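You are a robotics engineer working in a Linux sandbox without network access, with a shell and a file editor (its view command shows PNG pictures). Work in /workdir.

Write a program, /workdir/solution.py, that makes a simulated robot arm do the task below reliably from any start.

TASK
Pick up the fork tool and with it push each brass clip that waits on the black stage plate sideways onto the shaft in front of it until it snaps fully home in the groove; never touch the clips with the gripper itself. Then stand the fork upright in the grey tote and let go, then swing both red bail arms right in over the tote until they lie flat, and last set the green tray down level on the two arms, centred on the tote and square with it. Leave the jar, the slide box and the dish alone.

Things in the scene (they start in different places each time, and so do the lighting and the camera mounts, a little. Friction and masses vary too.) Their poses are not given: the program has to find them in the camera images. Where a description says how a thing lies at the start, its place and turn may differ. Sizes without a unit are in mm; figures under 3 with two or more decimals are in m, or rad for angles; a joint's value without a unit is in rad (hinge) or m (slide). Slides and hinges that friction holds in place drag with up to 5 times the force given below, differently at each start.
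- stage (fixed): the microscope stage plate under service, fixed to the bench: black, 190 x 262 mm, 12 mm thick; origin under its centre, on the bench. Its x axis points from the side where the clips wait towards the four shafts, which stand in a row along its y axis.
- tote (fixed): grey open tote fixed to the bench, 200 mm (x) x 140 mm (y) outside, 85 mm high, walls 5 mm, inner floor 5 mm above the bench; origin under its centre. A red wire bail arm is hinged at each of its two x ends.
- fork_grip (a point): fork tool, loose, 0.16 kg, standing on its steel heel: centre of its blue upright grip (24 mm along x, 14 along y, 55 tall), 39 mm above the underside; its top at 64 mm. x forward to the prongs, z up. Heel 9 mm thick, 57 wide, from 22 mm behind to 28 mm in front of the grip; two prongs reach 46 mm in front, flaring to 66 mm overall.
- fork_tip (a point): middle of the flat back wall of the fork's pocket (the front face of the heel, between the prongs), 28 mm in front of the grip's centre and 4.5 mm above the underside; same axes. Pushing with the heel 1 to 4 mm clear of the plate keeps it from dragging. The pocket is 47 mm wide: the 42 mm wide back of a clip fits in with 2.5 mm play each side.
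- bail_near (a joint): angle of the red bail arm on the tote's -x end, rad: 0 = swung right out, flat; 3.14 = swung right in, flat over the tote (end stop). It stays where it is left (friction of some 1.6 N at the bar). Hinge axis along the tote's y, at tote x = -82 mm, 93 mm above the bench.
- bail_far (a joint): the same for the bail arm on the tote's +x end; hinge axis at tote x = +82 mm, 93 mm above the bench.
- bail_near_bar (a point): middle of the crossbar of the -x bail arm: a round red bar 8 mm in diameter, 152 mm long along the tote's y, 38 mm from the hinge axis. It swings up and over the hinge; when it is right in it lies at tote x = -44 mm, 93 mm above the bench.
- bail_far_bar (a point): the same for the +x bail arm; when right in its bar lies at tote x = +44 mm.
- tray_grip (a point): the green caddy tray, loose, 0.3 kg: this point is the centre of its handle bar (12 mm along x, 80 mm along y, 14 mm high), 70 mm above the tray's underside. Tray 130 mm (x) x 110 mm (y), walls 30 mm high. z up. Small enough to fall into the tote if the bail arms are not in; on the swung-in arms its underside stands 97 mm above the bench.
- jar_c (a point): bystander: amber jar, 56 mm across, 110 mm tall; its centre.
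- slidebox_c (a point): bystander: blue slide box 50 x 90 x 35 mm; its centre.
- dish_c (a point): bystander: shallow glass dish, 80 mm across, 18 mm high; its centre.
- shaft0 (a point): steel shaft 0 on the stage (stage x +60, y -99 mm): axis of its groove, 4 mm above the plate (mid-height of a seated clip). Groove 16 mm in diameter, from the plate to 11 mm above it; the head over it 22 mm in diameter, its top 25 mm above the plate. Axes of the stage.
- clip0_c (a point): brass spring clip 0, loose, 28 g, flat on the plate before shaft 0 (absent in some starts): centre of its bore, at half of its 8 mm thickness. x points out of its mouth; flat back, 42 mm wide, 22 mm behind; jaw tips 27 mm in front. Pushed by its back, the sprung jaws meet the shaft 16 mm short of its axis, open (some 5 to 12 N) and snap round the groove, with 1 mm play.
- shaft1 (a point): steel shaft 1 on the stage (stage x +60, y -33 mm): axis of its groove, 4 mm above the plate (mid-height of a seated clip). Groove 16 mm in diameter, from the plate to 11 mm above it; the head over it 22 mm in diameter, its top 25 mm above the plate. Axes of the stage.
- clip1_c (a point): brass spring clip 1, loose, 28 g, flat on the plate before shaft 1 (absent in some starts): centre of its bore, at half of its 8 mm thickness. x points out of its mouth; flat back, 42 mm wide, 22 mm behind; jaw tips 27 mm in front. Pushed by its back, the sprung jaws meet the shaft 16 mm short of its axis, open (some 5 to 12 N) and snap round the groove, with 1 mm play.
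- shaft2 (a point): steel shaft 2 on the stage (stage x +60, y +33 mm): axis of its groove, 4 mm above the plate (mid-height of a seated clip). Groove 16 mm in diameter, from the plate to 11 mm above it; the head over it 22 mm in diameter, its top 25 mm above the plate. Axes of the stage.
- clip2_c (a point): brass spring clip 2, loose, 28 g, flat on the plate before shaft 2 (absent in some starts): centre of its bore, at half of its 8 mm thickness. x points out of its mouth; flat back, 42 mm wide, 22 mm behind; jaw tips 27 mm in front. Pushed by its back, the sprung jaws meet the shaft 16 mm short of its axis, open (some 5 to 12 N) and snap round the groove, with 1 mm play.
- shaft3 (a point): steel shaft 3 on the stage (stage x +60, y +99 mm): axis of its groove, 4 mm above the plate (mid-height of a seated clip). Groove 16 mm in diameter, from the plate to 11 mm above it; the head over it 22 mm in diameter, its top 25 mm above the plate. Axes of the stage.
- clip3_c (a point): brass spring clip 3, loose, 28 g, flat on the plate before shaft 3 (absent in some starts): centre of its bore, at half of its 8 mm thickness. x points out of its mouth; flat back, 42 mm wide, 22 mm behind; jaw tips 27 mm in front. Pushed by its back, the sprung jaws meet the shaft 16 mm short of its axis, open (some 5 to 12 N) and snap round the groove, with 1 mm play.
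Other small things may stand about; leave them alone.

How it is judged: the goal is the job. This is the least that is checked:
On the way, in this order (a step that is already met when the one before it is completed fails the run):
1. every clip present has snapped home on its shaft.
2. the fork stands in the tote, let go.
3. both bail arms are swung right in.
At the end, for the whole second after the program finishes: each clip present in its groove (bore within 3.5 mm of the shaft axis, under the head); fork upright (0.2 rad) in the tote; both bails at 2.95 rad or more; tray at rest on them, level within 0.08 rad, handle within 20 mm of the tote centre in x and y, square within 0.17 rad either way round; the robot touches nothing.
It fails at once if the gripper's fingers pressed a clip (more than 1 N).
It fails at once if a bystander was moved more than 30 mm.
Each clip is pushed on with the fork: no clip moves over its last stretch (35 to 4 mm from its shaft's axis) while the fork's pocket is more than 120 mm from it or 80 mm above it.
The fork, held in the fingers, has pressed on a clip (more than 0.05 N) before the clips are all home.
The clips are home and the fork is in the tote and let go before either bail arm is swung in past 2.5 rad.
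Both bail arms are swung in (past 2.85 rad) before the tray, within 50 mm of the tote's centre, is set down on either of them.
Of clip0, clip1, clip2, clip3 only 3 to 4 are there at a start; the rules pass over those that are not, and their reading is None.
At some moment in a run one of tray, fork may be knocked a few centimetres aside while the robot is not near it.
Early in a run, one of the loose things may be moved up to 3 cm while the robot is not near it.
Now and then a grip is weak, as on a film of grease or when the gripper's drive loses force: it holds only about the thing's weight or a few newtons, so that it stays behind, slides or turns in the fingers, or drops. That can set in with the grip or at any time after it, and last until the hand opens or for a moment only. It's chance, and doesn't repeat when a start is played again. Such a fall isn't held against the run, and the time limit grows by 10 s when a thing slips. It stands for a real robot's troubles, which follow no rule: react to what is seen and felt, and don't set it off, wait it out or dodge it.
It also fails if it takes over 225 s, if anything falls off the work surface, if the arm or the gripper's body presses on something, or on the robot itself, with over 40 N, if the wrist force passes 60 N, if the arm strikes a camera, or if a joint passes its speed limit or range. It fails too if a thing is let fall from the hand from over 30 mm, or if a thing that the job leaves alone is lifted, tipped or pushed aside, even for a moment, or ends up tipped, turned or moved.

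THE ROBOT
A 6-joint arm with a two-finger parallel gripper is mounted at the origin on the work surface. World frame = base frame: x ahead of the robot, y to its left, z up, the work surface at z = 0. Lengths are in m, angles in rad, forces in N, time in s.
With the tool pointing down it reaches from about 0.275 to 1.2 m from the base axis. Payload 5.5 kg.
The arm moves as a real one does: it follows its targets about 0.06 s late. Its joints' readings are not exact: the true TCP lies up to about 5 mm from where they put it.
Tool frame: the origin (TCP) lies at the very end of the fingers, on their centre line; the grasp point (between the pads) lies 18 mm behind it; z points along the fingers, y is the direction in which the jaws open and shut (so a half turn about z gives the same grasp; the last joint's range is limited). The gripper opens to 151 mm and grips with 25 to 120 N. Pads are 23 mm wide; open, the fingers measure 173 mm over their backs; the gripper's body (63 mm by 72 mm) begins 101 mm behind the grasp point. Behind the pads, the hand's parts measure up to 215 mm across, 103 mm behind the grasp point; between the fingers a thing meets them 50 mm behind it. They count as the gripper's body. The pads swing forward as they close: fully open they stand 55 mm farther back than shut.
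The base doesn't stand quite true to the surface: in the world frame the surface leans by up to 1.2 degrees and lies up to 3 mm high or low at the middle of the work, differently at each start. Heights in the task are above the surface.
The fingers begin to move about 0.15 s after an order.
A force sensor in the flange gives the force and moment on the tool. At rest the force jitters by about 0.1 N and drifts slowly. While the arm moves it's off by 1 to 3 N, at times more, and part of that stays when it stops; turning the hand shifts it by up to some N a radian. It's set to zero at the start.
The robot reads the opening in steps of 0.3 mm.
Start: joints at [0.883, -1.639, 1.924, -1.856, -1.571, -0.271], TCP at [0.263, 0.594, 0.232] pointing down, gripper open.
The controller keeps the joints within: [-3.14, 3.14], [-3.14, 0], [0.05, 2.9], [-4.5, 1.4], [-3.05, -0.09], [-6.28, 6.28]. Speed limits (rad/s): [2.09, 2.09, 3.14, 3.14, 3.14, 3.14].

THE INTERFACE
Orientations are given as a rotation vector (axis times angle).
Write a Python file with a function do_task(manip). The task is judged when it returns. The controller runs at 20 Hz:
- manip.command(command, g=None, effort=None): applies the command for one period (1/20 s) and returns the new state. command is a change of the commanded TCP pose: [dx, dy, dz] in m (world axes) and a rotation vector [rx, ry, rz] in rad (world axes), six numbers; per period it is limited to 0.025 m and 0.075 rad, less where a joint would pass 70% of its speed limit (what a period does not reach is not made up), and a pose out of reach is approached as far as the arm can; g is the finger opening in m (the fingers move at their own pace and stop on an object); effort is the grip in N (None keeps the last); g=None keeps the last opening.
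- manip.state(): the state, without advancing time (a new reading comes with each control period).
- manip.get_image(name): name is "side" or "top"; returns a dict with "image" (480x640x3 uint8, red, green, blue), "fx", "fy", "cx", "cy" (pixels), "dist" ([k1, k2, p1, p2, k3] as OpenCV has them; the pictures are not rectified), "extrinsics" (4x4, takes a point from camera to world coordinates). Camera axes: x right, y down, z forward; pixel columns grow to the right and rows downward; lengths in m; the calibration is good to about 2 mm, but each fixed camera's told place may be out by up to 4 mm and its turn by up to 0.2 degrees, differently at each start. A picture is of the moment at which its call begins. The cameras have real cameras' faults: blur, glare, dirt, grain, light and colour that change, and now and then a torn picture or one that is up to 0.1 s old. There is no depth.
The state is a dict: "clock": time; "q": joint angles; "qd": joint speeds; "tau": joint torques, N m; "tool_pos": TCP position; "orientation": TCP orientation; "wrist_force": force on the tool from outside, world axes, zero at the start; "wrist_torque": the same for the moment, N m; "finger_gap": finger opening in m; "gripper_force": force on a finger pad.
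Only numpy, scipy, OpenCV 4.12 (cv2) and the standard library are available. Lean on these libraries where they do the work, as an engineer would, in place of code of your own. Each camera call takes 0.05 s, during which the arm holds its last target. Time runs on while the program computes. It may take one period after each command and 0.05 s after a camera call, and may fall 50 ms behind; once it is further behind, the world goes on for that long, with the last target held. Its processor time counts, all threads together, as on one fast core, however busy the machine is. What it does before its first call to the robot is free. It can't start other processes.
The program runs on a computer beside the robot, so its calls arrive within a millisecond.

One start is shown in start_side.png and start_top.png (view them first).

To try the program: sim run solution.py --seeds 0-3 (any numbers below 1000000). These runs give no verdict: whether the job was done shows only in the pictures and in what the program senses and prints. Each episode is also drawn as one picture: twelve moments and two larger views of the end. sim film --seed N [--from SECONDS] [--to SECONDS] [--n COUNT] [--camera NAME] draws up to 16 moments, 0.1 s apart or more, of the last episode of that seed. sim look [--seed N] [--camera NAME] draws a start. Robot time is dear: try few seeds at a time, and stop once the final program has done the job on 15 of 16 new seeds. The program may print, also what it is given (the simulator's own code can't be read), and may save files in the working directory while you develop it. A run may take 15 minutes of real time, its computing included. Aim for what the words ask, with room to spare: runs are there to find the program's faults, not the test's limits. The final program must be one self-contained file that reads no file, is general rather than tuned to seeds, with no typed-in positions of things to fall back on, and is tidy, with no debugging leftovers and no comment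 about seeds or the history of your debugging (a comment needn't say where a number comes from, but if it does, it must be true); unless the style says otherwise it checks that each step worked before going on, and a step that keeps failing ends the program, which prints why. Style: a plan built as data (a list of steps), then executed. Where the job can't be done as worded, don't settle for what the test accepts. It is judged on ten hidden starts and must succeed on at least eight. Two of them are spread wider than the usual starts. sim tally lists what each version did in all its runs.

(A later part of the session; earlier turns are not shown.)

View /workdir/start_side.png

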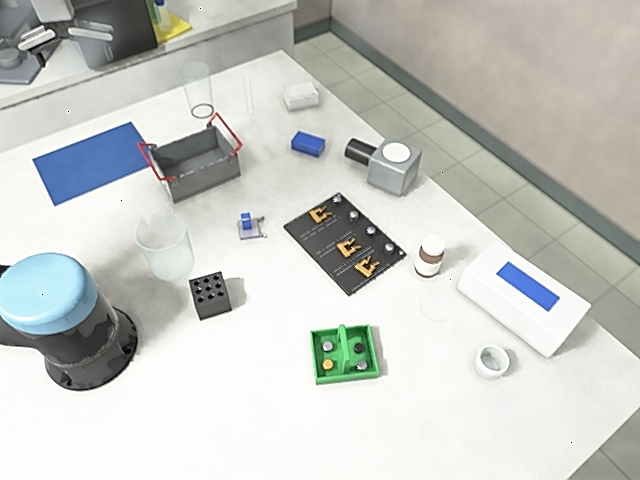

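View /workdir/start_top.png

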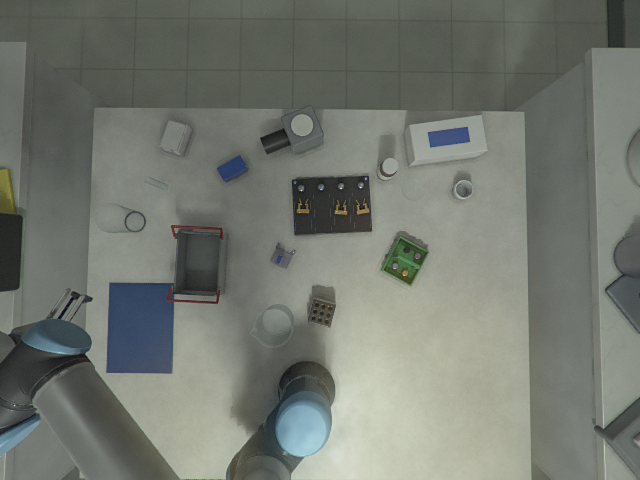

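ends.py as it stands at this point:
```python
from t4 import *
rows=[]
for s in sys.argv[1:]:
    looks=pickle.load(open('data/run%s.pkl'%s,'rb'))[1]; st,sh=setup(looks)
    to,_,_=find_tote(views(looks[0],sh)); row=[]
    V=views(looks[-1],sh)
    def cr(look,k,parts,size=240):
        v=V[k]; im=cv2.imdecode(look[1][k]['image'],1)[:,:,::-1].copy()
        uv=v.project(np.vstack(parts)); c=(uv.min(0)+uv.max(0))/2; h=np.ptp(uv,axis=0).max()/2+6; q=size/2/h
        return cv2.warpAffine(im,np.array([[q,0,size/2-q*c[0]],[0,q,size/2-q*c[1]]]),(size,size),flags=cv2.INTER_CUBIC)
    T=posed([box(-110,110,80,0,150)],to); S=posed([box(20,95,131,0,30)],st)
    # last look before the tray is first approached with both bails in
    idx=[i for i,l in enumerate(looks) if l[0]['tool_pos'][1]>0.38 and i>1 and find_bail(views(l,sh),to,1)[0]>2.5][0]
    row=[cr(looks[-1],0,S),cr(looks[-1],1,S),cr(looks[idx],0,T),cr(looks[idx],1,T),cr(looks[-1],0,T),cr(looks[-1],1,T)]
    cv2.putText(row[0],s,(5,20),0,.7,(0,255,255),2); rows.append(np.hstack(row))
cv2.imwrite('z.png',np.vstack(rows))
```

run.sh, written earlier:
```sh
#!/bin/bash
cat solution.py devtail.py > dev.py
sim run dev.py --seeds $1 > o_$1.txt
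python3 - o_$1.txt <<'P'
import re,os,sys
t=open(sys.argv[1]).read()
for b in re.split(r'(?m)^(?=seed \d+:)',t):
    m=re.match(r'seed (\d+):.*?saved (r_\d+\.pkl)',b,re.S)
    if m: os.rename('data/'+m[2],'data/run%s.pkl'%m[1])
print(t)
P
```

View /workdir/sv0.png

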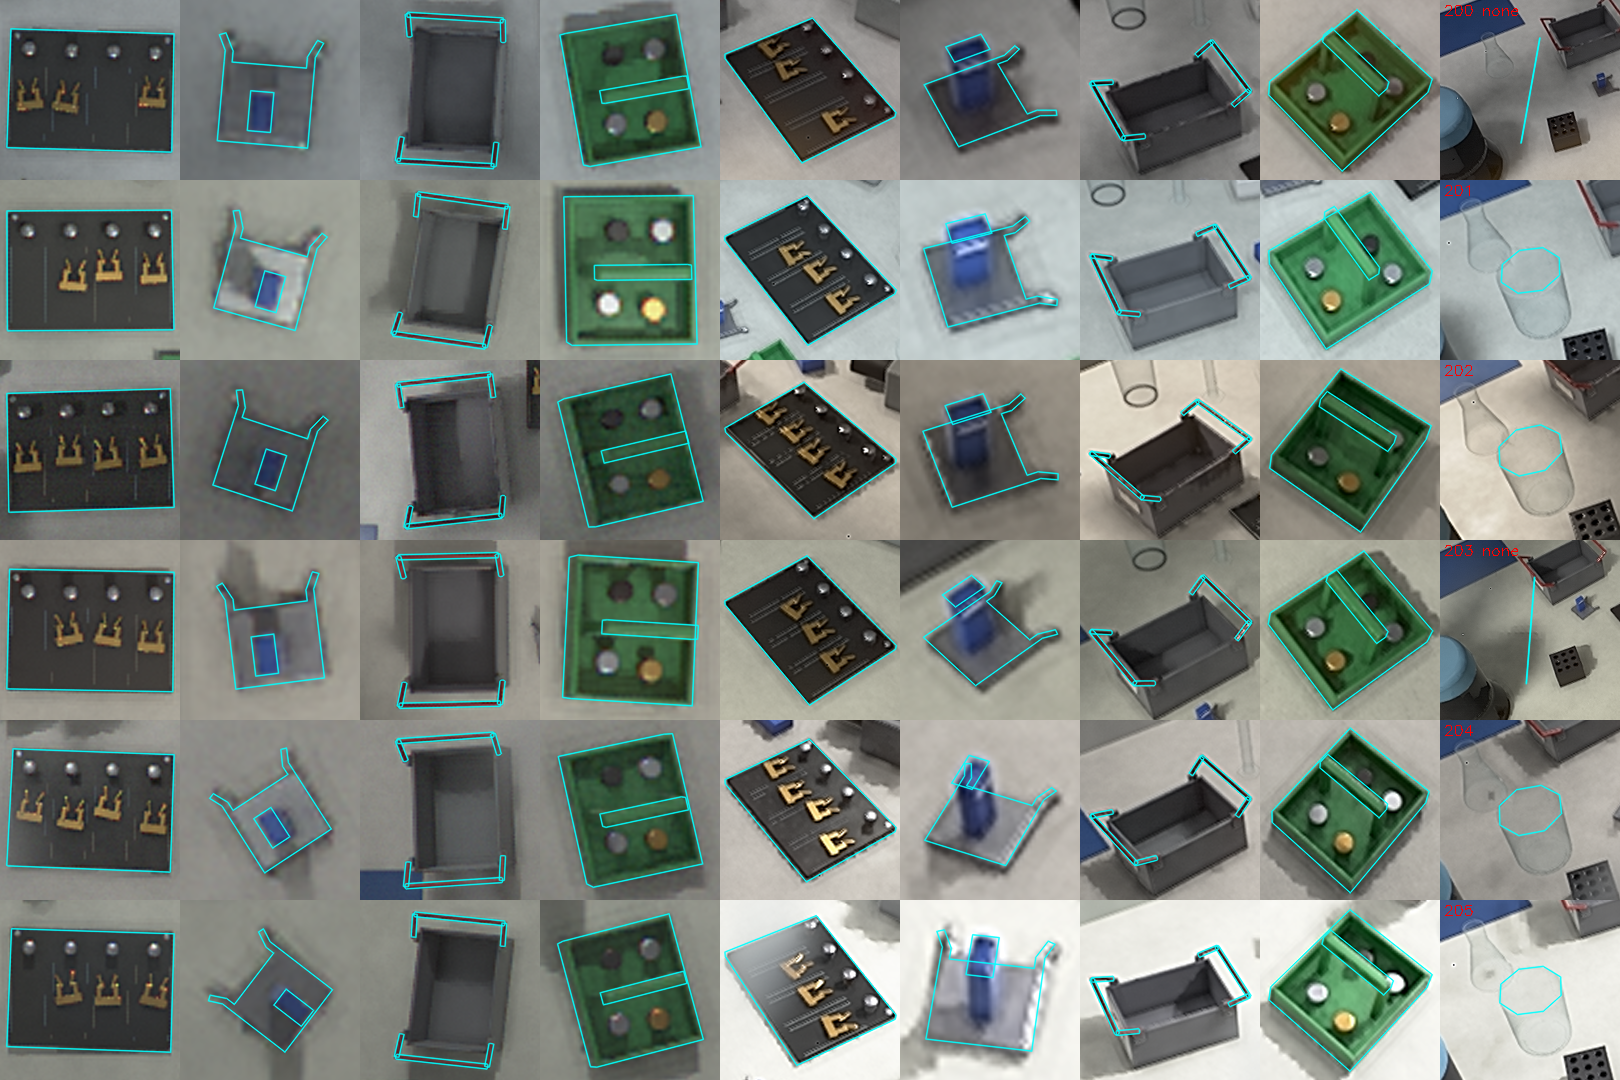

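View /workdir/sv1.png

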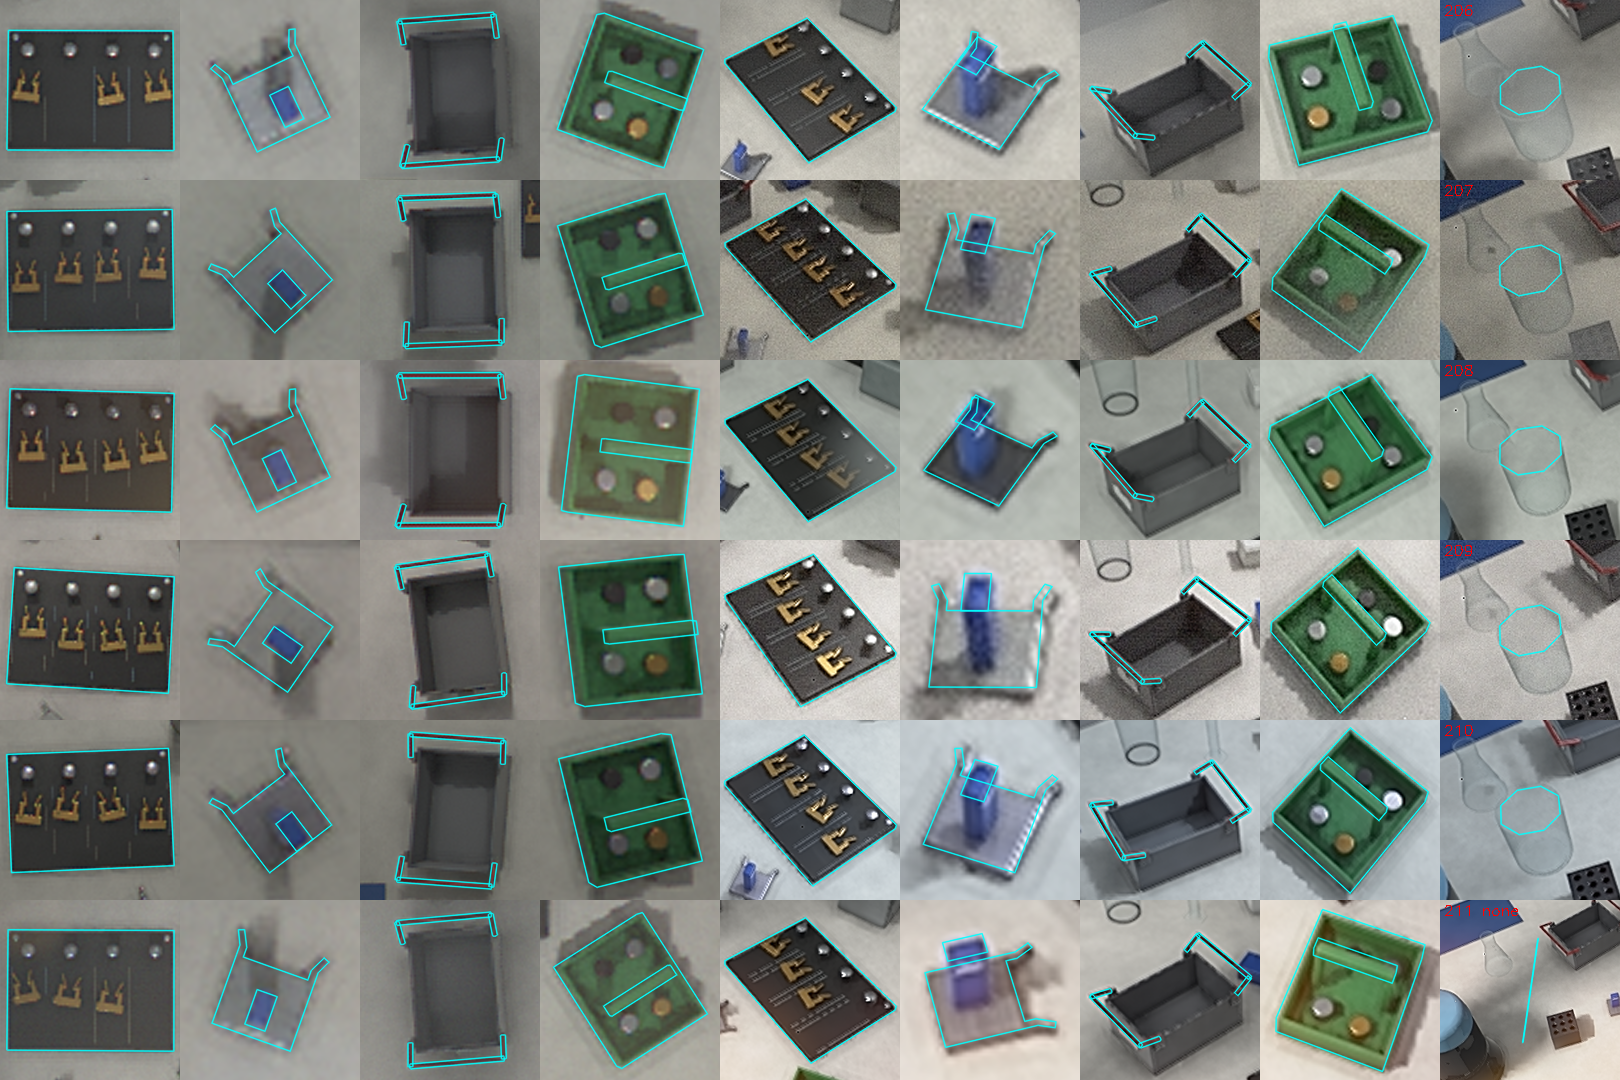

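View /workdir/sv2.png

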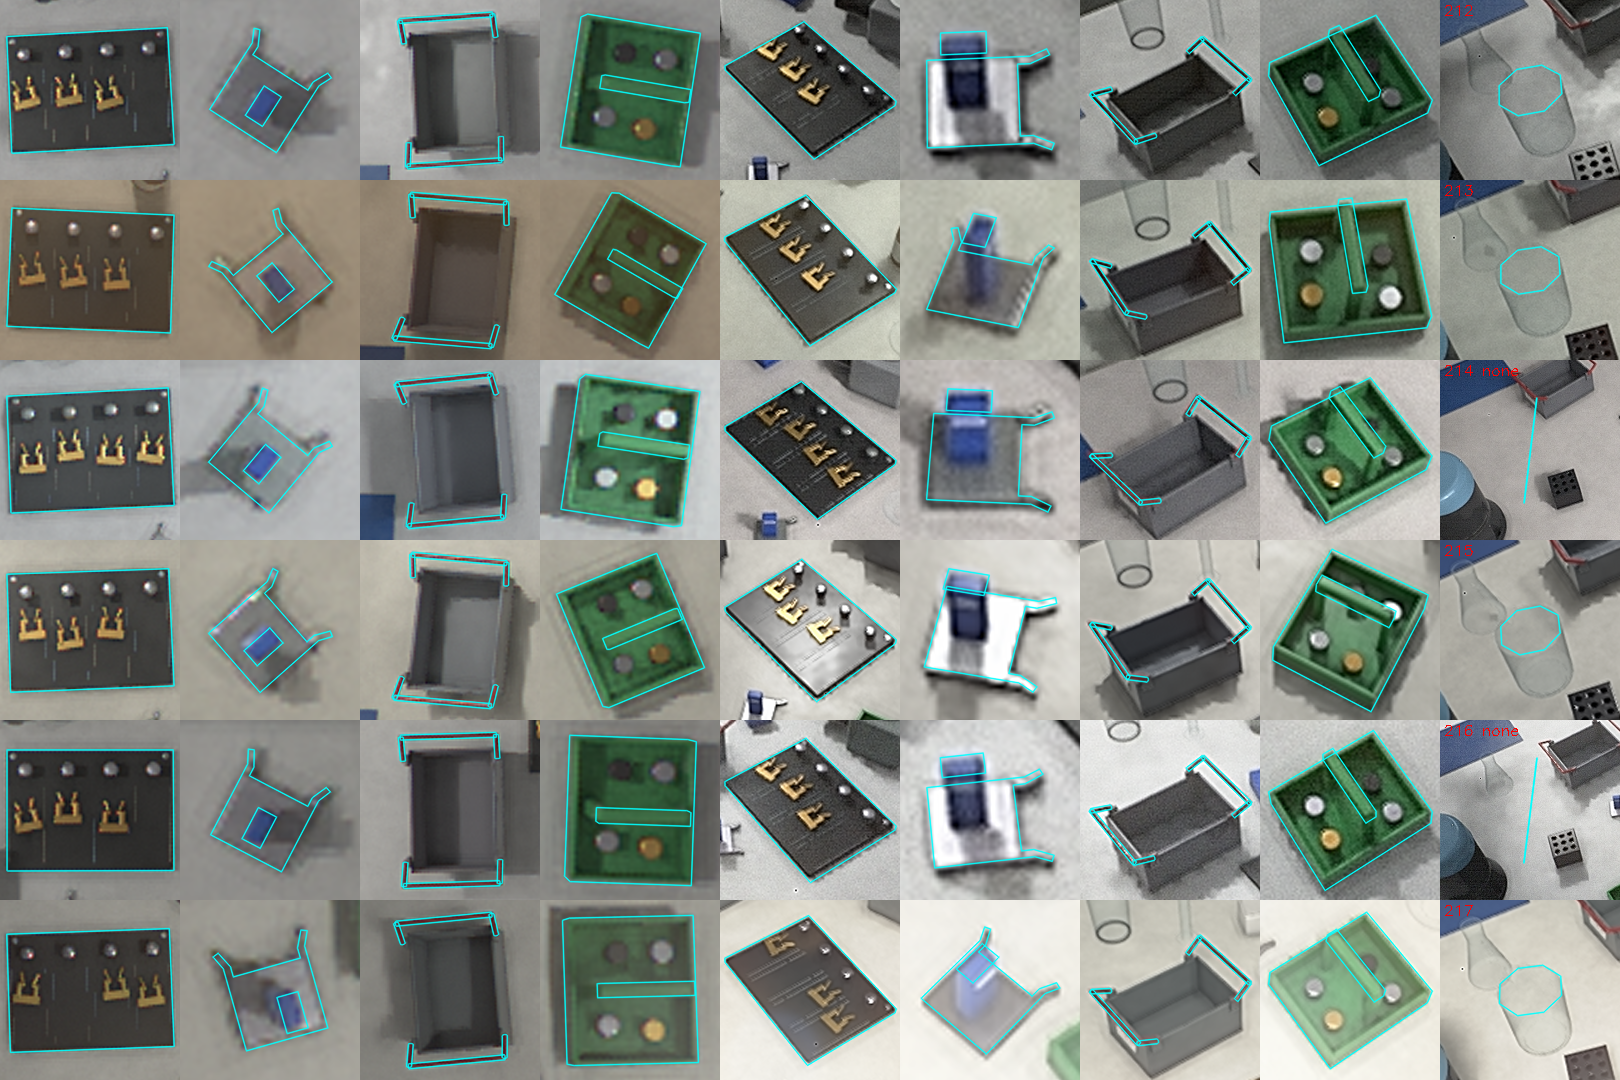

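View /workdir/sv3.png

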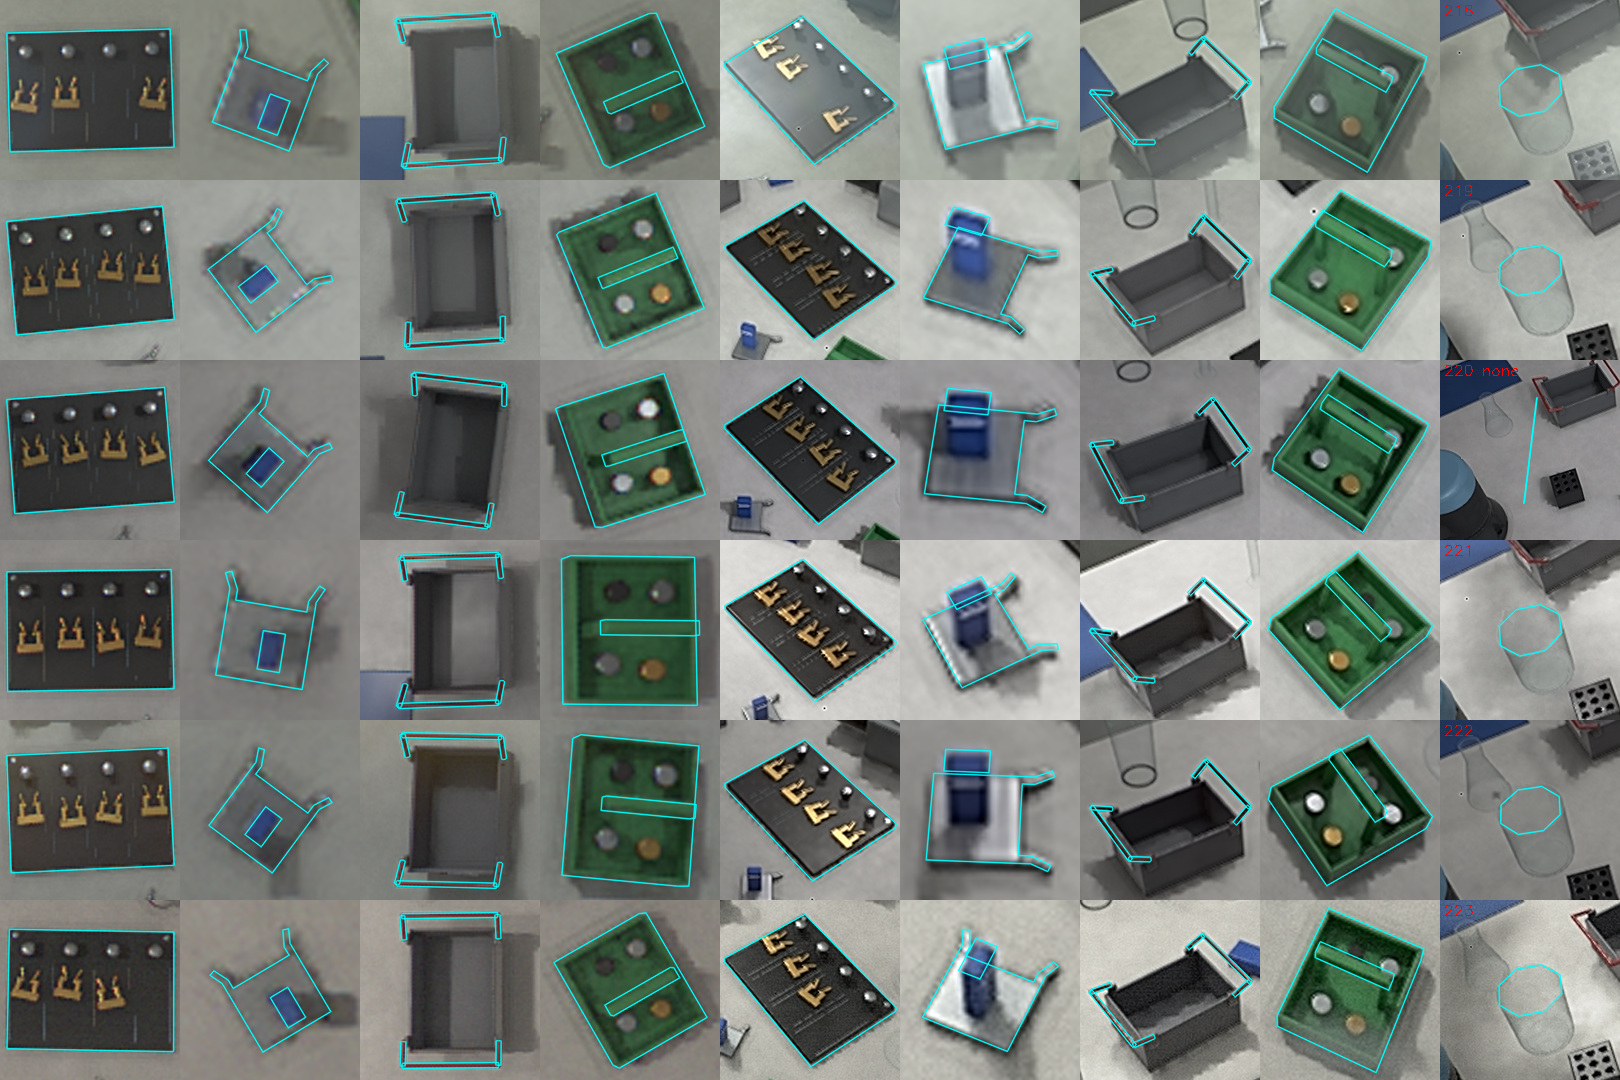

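```bash
cd /workdir && ./run.sh 105,215,216,218 2>&1; sim tally | tail -1
```

```text
seed 105: ran (115.01 s, 1.56 s of it while the program computed)
  peaks (forces smoothed over 0.04 s; joint_speed as a share of its limit): {'wrist_N': 29.53, 'joint_speed': 0.39}
  printed:
       0.2 s  survey the bench: clips [0, 1, 3], bails at 0.54 and 0.44 rad, the base may turn to -0.59 rad
       0.2 s  find the fork: at (468.1, -173.0) mm, turned 0.37 rad
       0.2 s  check the fork's place: at (468.1, -173.0) mm, turned 0.37 rad
      10.3 s  pick up the fork: held, leaning 0.30 rad
      24.0 s  feel the stage: felt (-1.4, 0.5, -0.4) mm from where it was seen
      34.0 s  seat clip 3: stop felt +0.8 mm from where it should be, clip seen (3.4, -0.0) mm from the shaft
      44.7 s  seat clip 1: stop felt +1.7 mm from where it should be, clip seen (3.0, 0.4) mm from the shaft
      55.0 s  seat clip 0: stop felt +2.4 mm from where it should be, clip seen (2.5, 0.5) mm from the shaft
      59.1 s  check the clips: clips [0, 1, 3] are seen home
      67.8 s  stand the fork in the tote: floor felt: True, fork seen standing: True
      80.2 s  swing the near bail in: from 0.54 rad to its stop, with at most 15 N on the way
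      91.6 s  swing the far bail in: from 0.44 rad to its stop, with at most 17 N on the way
      93.2 s  check the bails: seen at 3.12 and 3.12 rad
     103.0 s  pick up the tray: taken at (499.6, -286.0, 9.0) mm, leaning 0.45 rad, twisted 0.00 rad
     111.2 s  set the tray on the bails: bails felt +8.5 mm from their height
     112.7 s  check the tray: (0.4, -1.1, 3.0) mm from its place, turned 0.01 rad, tilted 0.00 rad
     112.7 s  the job is done
    saved r_1799224916791500254.pkl
seed 215: ran (116.69 s, 2.04 s of it while the program computed)
  peaks (forces smoothed over 0.04 s; joint_speed as a share of its limit): {'wrist_N': 30.09, 'joint_speed': 0.44}
  printed:
       0.2 s  survey the bench: clips [1, 2, 3], bails at 0.66 and 0.39 rad, the base may turn to -0.62 rad
       0.2 s  find the fork: at (414.6, -114.9) mm, turned -0.84 rad
       0.2 s  check the fork's place: at (414.6, -114.9) mm, turned -0.84 rad
      10.3 s  pick up the fork: held, leaning 0.09 rad
      24.2 s  feel the stage: felt (2.9, -0.2, -1.7) mm from where it was seen
      34.3 s  seat clip 3: stop felt +0.6 mm from where it should be, clip seen (2.0, 0.2) mm from the shaft
      44.6 s  seat clip 2: stop felt +1.1 mm from where it should be, clip seen (3.3, 1.3) mm from the shaft
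      54.3 s  seat clip 1: stop felt +1.4 mm from where it should be, clip seen (2.0, 2.0) mm from the shaft
      58.1 s  check the clips: clips [1, 2, 3] are seen home
      67.1 s  stand the fork in the tote: floor felt: True, fork seen standing: True
      79.4 s  swing the near bail in: from 0.66 rad to its stop, with at most 19 N on the way
      91.1 s  swing the far bail in: from 0.39 rad to its stop, with at most 13 N on the way
      92.8 s  check the bails: seen at 3.17 and 3.15 rad
     103.3 s  pick up the tray: taken at (526.4, -354.3, 3.8) mm, leaning 0.68 rad, twisted -0.21 rad
     112.5 s  set the tray on the bails: bails felt +0.4 mm from their height
     114.3 s  check the tray: (0.8, 0.6, 2.2) mm from its place, turned 0.02 rad, tilted 0.00 rad
     114.3 s  the job is done
    saved r_1799224916177879884.pkl
seed 216: ran (115.03 s, 2.13 s of it while the program computed)
  peaks (forces smoothed over 0.04 s; joint_speed as a share of its limit): {'wrist_N': 34.35, 'joint_speed': 0.51}
  printed:
       0.2 s  survey the bench: clips [1, 2, 3], bails at 0.33 and 0.27 rad, the base may turn to -3.14 rad
       0.2 s  find the fork: at (464.1, 2.9) mm, turned -0.47 rad
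       0.2 s  check the fork's place: at (464.1, 2.9) mm, turned -0.47 rad
      10.1 s  pick up the fork: held, leaning 0.00 rad
      23.6 s  feel the stage: felt (2.5, 1.7, -0.2) mm from where it was seen
      34.1 s  seat clip 3: stop felt +0.7 mm from where it should be, clip seen (0.4, 1.9) mm from the shaft
      44.5 s  seat clip 2: stop felt +1.3 mm from where it should be, clip seen (0.4, 3.8) mm from the shaft
      54.9 s  seat clip 1: stop felt +1.8 mm from where it should be, clip seen (0.5, 2.4) mm from the shaft
      58.3 s  check the clips: clips [1, 2, 3] are seen home
      67.3 s  stand the fork in the tote: floor felt: True, fork seen standing: True
      80.2 s  swing the near bail in: from 0.33 rad to its stop, with at most 17 N on the way
      92.1 s  swing the far bail in: from 0.27 rad to its stop, with at most 22 N on the way
      93.9 s  check the bails: seen at 3.14 and 3.19 rad
     103.1 s  pick up the tray: taken at (354.2, -278.8, 10.8) mm, leaning 0.00 rad, twisted 0.00 rad
     110.7 s  set the tray on the bails: bails felt +5.2 mm from their height
     112.7 s  check the tray: (-1.0, -1.7, 0.7) mm from its place, turned 0.01 rad, tilted 0.00 rad
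     112.7 s  the job is done
    saved r_1799224912247525226.pkl
seed 218: ran (150.07 s, 2.37 s of it while the program computed)
  peaks (forces smoothed over 0.04 s; joint_speed as a share of its limit): {'wrist_N': 30.79, 'joint_speed': 0.38}
  printed:
       0.2 s  survey the bench: clips [0, 2, 3], bails at 0.62 and 0.53 rad, the base may turn to -0.58 rad
       0.2 s  find the fork: at (371.9, -205.7) mm, turned -0.37 rad
      16.4 s  bring the fork within reach: moved to (446.4, -112.9) mm, leaning 0.42 rad
      20.6 s  check the fork's place: at (445.8, -99.3) mm, turned -0.05 rad
      28.7 s  pick up the fork FAILED: the grip is down to 26 N; resuming at 'find the fork'
      33.6 s  find the fork: at (444.1, -98.9) mm, turned -0.05 rad
      33.6 s  check the fork's place: at (444.1, -98.9) mm, turned -0.05 rad
      42.4 s  pick up the fork: held, leaning 0.23 rad
      55.9 s  feel the stage: felt (2.8, 1.8, -0.6) mm from where it was seen
      66.4 s  seat clip 3: stop felt +0.7 mm from where it should be, clip seen (2.1, 2.9) mm from the shaft
      76.6 s  seat clip 2: stop felt +1.0 mm from where it should be, clip seen (1.8, 3.9) mm from the shaft
      87.6 s  seat clip 0: stop felt +1.6 mm from where it should be, clip seen (2.4, 2.4) mm from the shaft
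      92.2 s  check the clips: clips [0, 2, 3] are seen home
     101.3 s  stand the fork in the tote: floor felt: True, fork seen standing: True
     113.6 s  swing the near bail in: from 0.62 rad to its stop, with at most 15 N on the way
     125.3 s  swing the far bail in: from 0.53 rad to its stop, with at most 15 N on the way
     126.9 s  check the bails: seen at 3.10 and 3.17 rad
     137.5 s  pick up the tray: taken at (425.2, -334.6, 15.2) mm, leaning 0.86 rad, twisted -0.31 rad
     146.1 s  set the tray on the bails: bails felt +6.6 mm from their height
     147.8 s  check the tray: (1.3, -1.1, 4.0) mm from its place, turned 0.01 rad, tilted 0.00 rad
     147.8 s  the job is done
    saved r_1799225034603555519.pkl
seed 105 drawn, picture: /workdir/pics/film_76_105.png
seed 215 drawn, picture: /workdir/pics/film_76_215.png
seed 216 drawn, picture: /workdir/pics/film_76_216.png
seed 218 drawn, picture: /workdir/pics/film_76_218.png
4 run

The program as it stands hasn't run.
```

```bash
cd /workdir && sim tally | tail -4; python3 ends.py 105 215 216 218
```

View /workdir/z.png

```text
version 13, solution.py: 8 runs, on seeds 100-107; peak wrist force 40 N, highest fall 0 mm, largest shift of a thing to be left alone 0 mm
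version 14, dev.py: 1 runs, on seeds 105; peak wrist force 16 N, highest fall 0 mm, largest shift of a thing to be left alone 0 mm
version 15, dev.py: 4 runs, on seeds 105,215-216,218; peak wrist force 34 N, highest fall 0 mm, largest shift of a thing to be left alone 0 mm
The program as it stands hasn't run.
```

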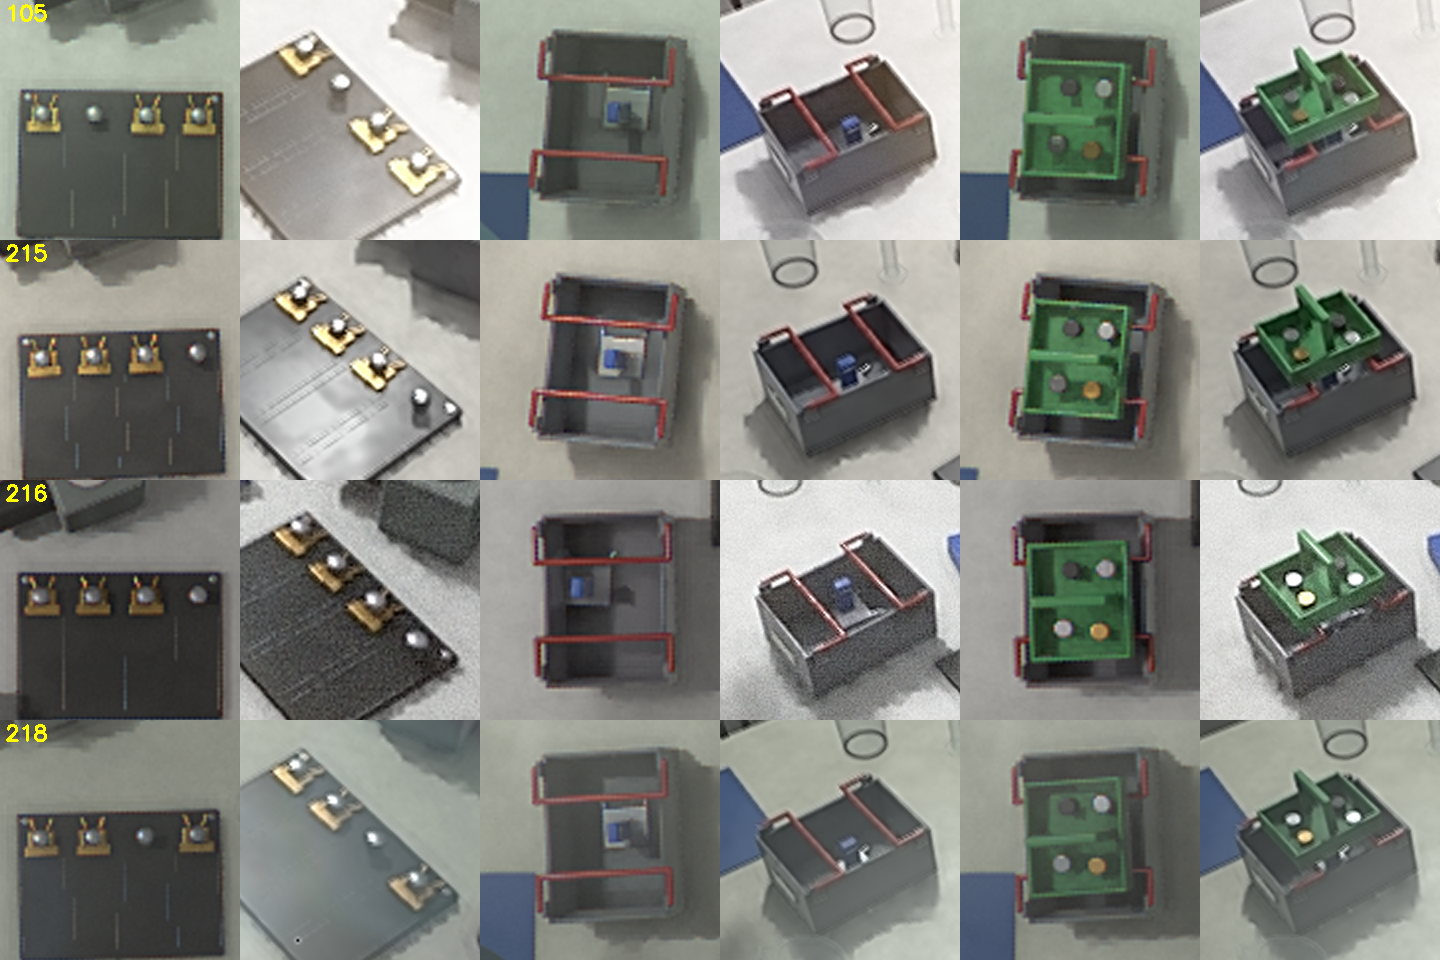

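```bash
cd /workdir && awk 'length>110{print "long "FNR}' solution.py; md5sum solution.py; sim run solution.py --seeds 300-303 2>&1 | tee f_300.txt; sim tally | tail -1
```

```text
112fd6e9c2f997b6cfa3f61a78c8cc18  solution.py
seed 300: ran (122.47 s, 1.12 s of it while the program computed)
  peaks (forces smoothed over 0.04 s; joint_speed as a share of its limit): {'wrist_N': 32.53, 'joint_speed': 0.37}
  printed:
       0.2 s  survey the bench: clips [0, 1, 2], bails at 0.74 and 0.65 rad, the base may turn to -0.59 rad
       0.2 s  find the fork: at (397.2, -138.8) mm, turned -0.52 rad
       0.2 s  check the fork's place: at (397.2, -138.8) mm, turned -0.52 rad
       5.3 s  pick up the fork FAILED: the fork is no longer where it was seen; resuming at 'find the fork'
       9.6 s  find the fork: at (420.7, -138.2) mm, turned -0.47 rad
       9.6 s  check the fork's place: at (420.7, -138.2) mm, turned -0.47 rad
      18.2 s  pick up the fork: held, leaning 0.31 rad
      31.0 s  feel the stage: felt (0.6, -1.3, 1.3) mm from where it was seen
      40.1 s  seat clip 2: stop felt +1.4 mm from where it should be, clip seen (0.4, 1.1) mm from the shaft
      50.1 s  seat clip 1: stop felt +1.8 mm from where it should be, clip seen (0.5, 1.1) mm from the shaft
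      60.2 s  seat clip 0: stop felt +2.3 mm from where it should be, clip seen (0.9, 1.2) mm from the shaft
      64.4 s  check the clips: clips [0, 1, 2] are seen home
      73.4 s  stand the fork in the tote: floor felt: True, fork seen standing: True
      85.6 s  swing the near bail in: from 0.74 rad to its stop, with at most 19 N on the way
      97.0 s  swing the far bail in: from 0.65 rad to its stop, with at most 20 N on the way
      98.8 s  check the bails: seen at 3.14 and 3.12 rad
     109.1 s  pick up the tray: taken at (423.8, -377.9, -0.2) mm, leaning 0.75 rad, twisted 0.00 rad
     118.3 s  set the tray on the bails: bails felt -1.7 mm from their height
     120.6 s  check the tray: (0.4, -0.2, -1.2) mm from its place, turned 0.03 rad, tilted 0.00 rad
     120.6 s  the job is done
seed 301: ran (123.78 s, 1.38 s of it while the program computed)
  peaks (forces smoothed over 0.04 s; joint_speed as a share of its limit): {'wrist_N': 29.41, 'joint_speed': 0.45}
  printed:
       0.2 s  survey the bench: clips [0, 2, 3], bails at 0.51 and 0.60 rad, the base may turn to -0.62 rad
       0.2 s  find the fork: at (433.3, -115.5) mm, turned -0.63 rad
       0.2 s  check the fork's place: at (433.3, -115.5) mm, turned -0.63 rad
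       5.4 s  pick up the fork FAILED: the fork is no longer where it was seen; resuming at 'find the fork'
       9.7 s  find the fork: at (420.9, -104.4) mm, turned -0.63 rad
       9.7 s  check the fork's place: at (420.9, -104.4) mm, turned -0.63 rad
      18.4 s  pick up the fork: held, leaning 0.05 rad
      32.4 s  feel the stage: felt (4.5, -2.1, -1.7) mm from where it was seen
      41.9 s  seat clip 3: stop felt +1.0 mm from where it should be, clip seen (1.5, -0.6) mm from the shaft
      51.5 s  seat clip 2: stop felt +1.1 mm from where it should be, clip seen (1.7, 0.0) mm from the shaft
      61.8 s  seat clip 0: stop felt +1.5 mm from where it should be, clip seen (1.1, 1.8) mm from the shaft
      65.8 s  check the clips: clips [0, 2, 3] are seen home
      74.8 s  stand the fork in the tote: floor felt: True, fork seen standing: True
      87.4 s  swing the near bail in: from 0.51 rad to its stop, with at most 22 N on the way
      98.9 s  swing the far bail in: from 0.60 rad to its stop, with at most 15 N on the way
     100.6 s  check the bails: seen at 3.07 and 3.09 rad
     110.8 s  pick up the tray: taken at (346.4, -328.7, 7.7) mm, leaning 0.75 rad, twisted -0.10 rad
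     119.9 s  set the tray on the bails: bails felt +2.8 mm from their height
     121.8 s  check the tray: (0.1, -4.1, 0.4) mm from its place, turned -0.00 rad, tilted 0.00 rad
     121.8 s  the job is done
seed 302: ran (144.5 s, 1.95 s of it while the program computed)
  peaks (forces smoothed over 0.04 s; joint_speed as a share of its limit): {'wrist_N': 28.64, 'joint_speed': 0.44}
  printed:
       0.2 s  survey the bench: clips [0, 1, 2, 3], bails at 0.32 and 0.22 rad, the base may turn to -0.65 rad
       0.2 s  find the fork: at (378.4, -198.5) mm, turned -0.10 rad
      17.0 s  bring the fork within reach: moved to (408.2, -7.7) mm, leaning 0.35 rad
      20.8 s  check the fork's place: at (409.7, -5.8) mm, turned 0.05 rad
      29.1 s  pick up the fork: held, leaning 0.00 rad
      41.9 s  feel the stage: felt (-2.1, 1.3, 1.6) mm from where it was seen
      52.0 s  seat clip 3: stop felt +1.3 mm from where it should be, clip seen (0.9, 0.6) mm from the shaft
      62.4 s  seat clip 2: stop felt +1.5 mm from where it should be, clip seen (0.9, 0.7) mm from the shaft
      72.7 s  seat clip 1: stop felt +1.7 mm from where it should be, clip seen (0.7, 0.8) mm from the shaft
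      83.4 s  seat clip 0: stop felt +1.9 mm from where it should be, clip seen (0.9, 0.0) mm from the shaft
      87.4 s  check the clips: clips [0, 1, 2, 3] are seen home
      95.9 s  stand the fork in the tote: floor felt: True, fork seen standing: True
     108.7 s  swing the near bail in: from 0.32 rad to its stop, with at most 19 N on the way
     121.0 s  swing the far bail in: from 0.22 rad to its stop, with at most 19 N on the way
     122.7 s  check the bails: seen at 3.08 and 3.06 rad
     132.5 s  pick up the tray: taken at (543.4, -281.4, 1.3) mm, leaning 0.30 rad, twisted -0.05 rad
     140.9 s  set the tray on the bails: bails felt +2.6 mm from their height
     142.6 s  check the tray: (1.1, -3.6, 0.6) mm from its place, turned 0.02 rad, tilted 0.00 rad
     142.6 s  the job is done
seed 303: ran (126.86 s, 0.96 s of it while the program computed)
  peaks (forces smoothed over 0.04 s; joint_speed as a share of its limit): {'wrist_N': 33.29, 'joint_speed': 0.44}
  printed:
       0.2 s  survey the bench: clips [0, 1, 2, 3], bails at 0.46 and 0.48 rad, the base may turn to -0.60 rad
       0.2 s  find the fork: at (417.8, -100.3) mm, turned -0.26 rad
       0.2 s  check the fork's place: at (417.8, -100.3) mm, turned -0.26 rad
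       9.6 s  pick up the fork: held, leaning 0.07 rad
      23.4 s  feel the stage: felt (1.5, 1.7, -0.8) mm from where it was seen
      33.6 s  seat clip 3: stop felt +0.8 mm from where it should be, clip seen (2.1, 1.9) mm from the shaft
      43.7 s  seat clip 2: stop felt +1.3 mm from where it should be, clip seen (2.0, 2.0) mm from the shaft
      54.0 s  seat clip 1: stop felt +1.7 mm from where it should be, clip seen (2.5, 2.6) mm from the shaft
      64.1 s  seat clip 0: stop felt +2.2 mm from where it should be, clip seen (2.9, 1.9) mm from the shaft
      67.9 s  check the clips: clips [0, 1, 2, 3] are seen home
      76.9 s  stand the fork in the tote: floor felt: True, fork seen standing: True
      89.4 s  swing the near bail in: from 0.46 rad to its stop, with at most 20 N on the way
     101.2 s  swing the far bail in: from 0.48 rad to its stop, with at most 22 N on the way
     103.0 s  check the bails: seen at 3.15 and 3.13 rad
     113.7 s  pick up the tray: taken at (481.9, -396.8, 2.5) mm, leaning 0.89 rad, twisted -0.31 rad
     122.7 s  set the tray on the bails: bails felt +0.9 mm from their height
     124.9 s  check the tray: (1.1, 0.8, 1.1) mm from its place, turned 0.01 rad, tilted 0.00 rad
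     124.9 s  the job is done
seed 300 drawn, picture: /workdir/pics/film_80_300.png
seed 301 drawn, picture: /workdir/pics/film_80_301.png
seed 302 drawn, picture: /workdir/pics/film_80_302.png
seed 303 drawn, picture: /workdir/pics/film_80_303.png
4 run
version 16, solution.py as it stands: 4 runs, on seeds 300-303; peak wrist force 33 N, highest fall 0 mm, largest shift of a thing to be left alone 0 mm
```

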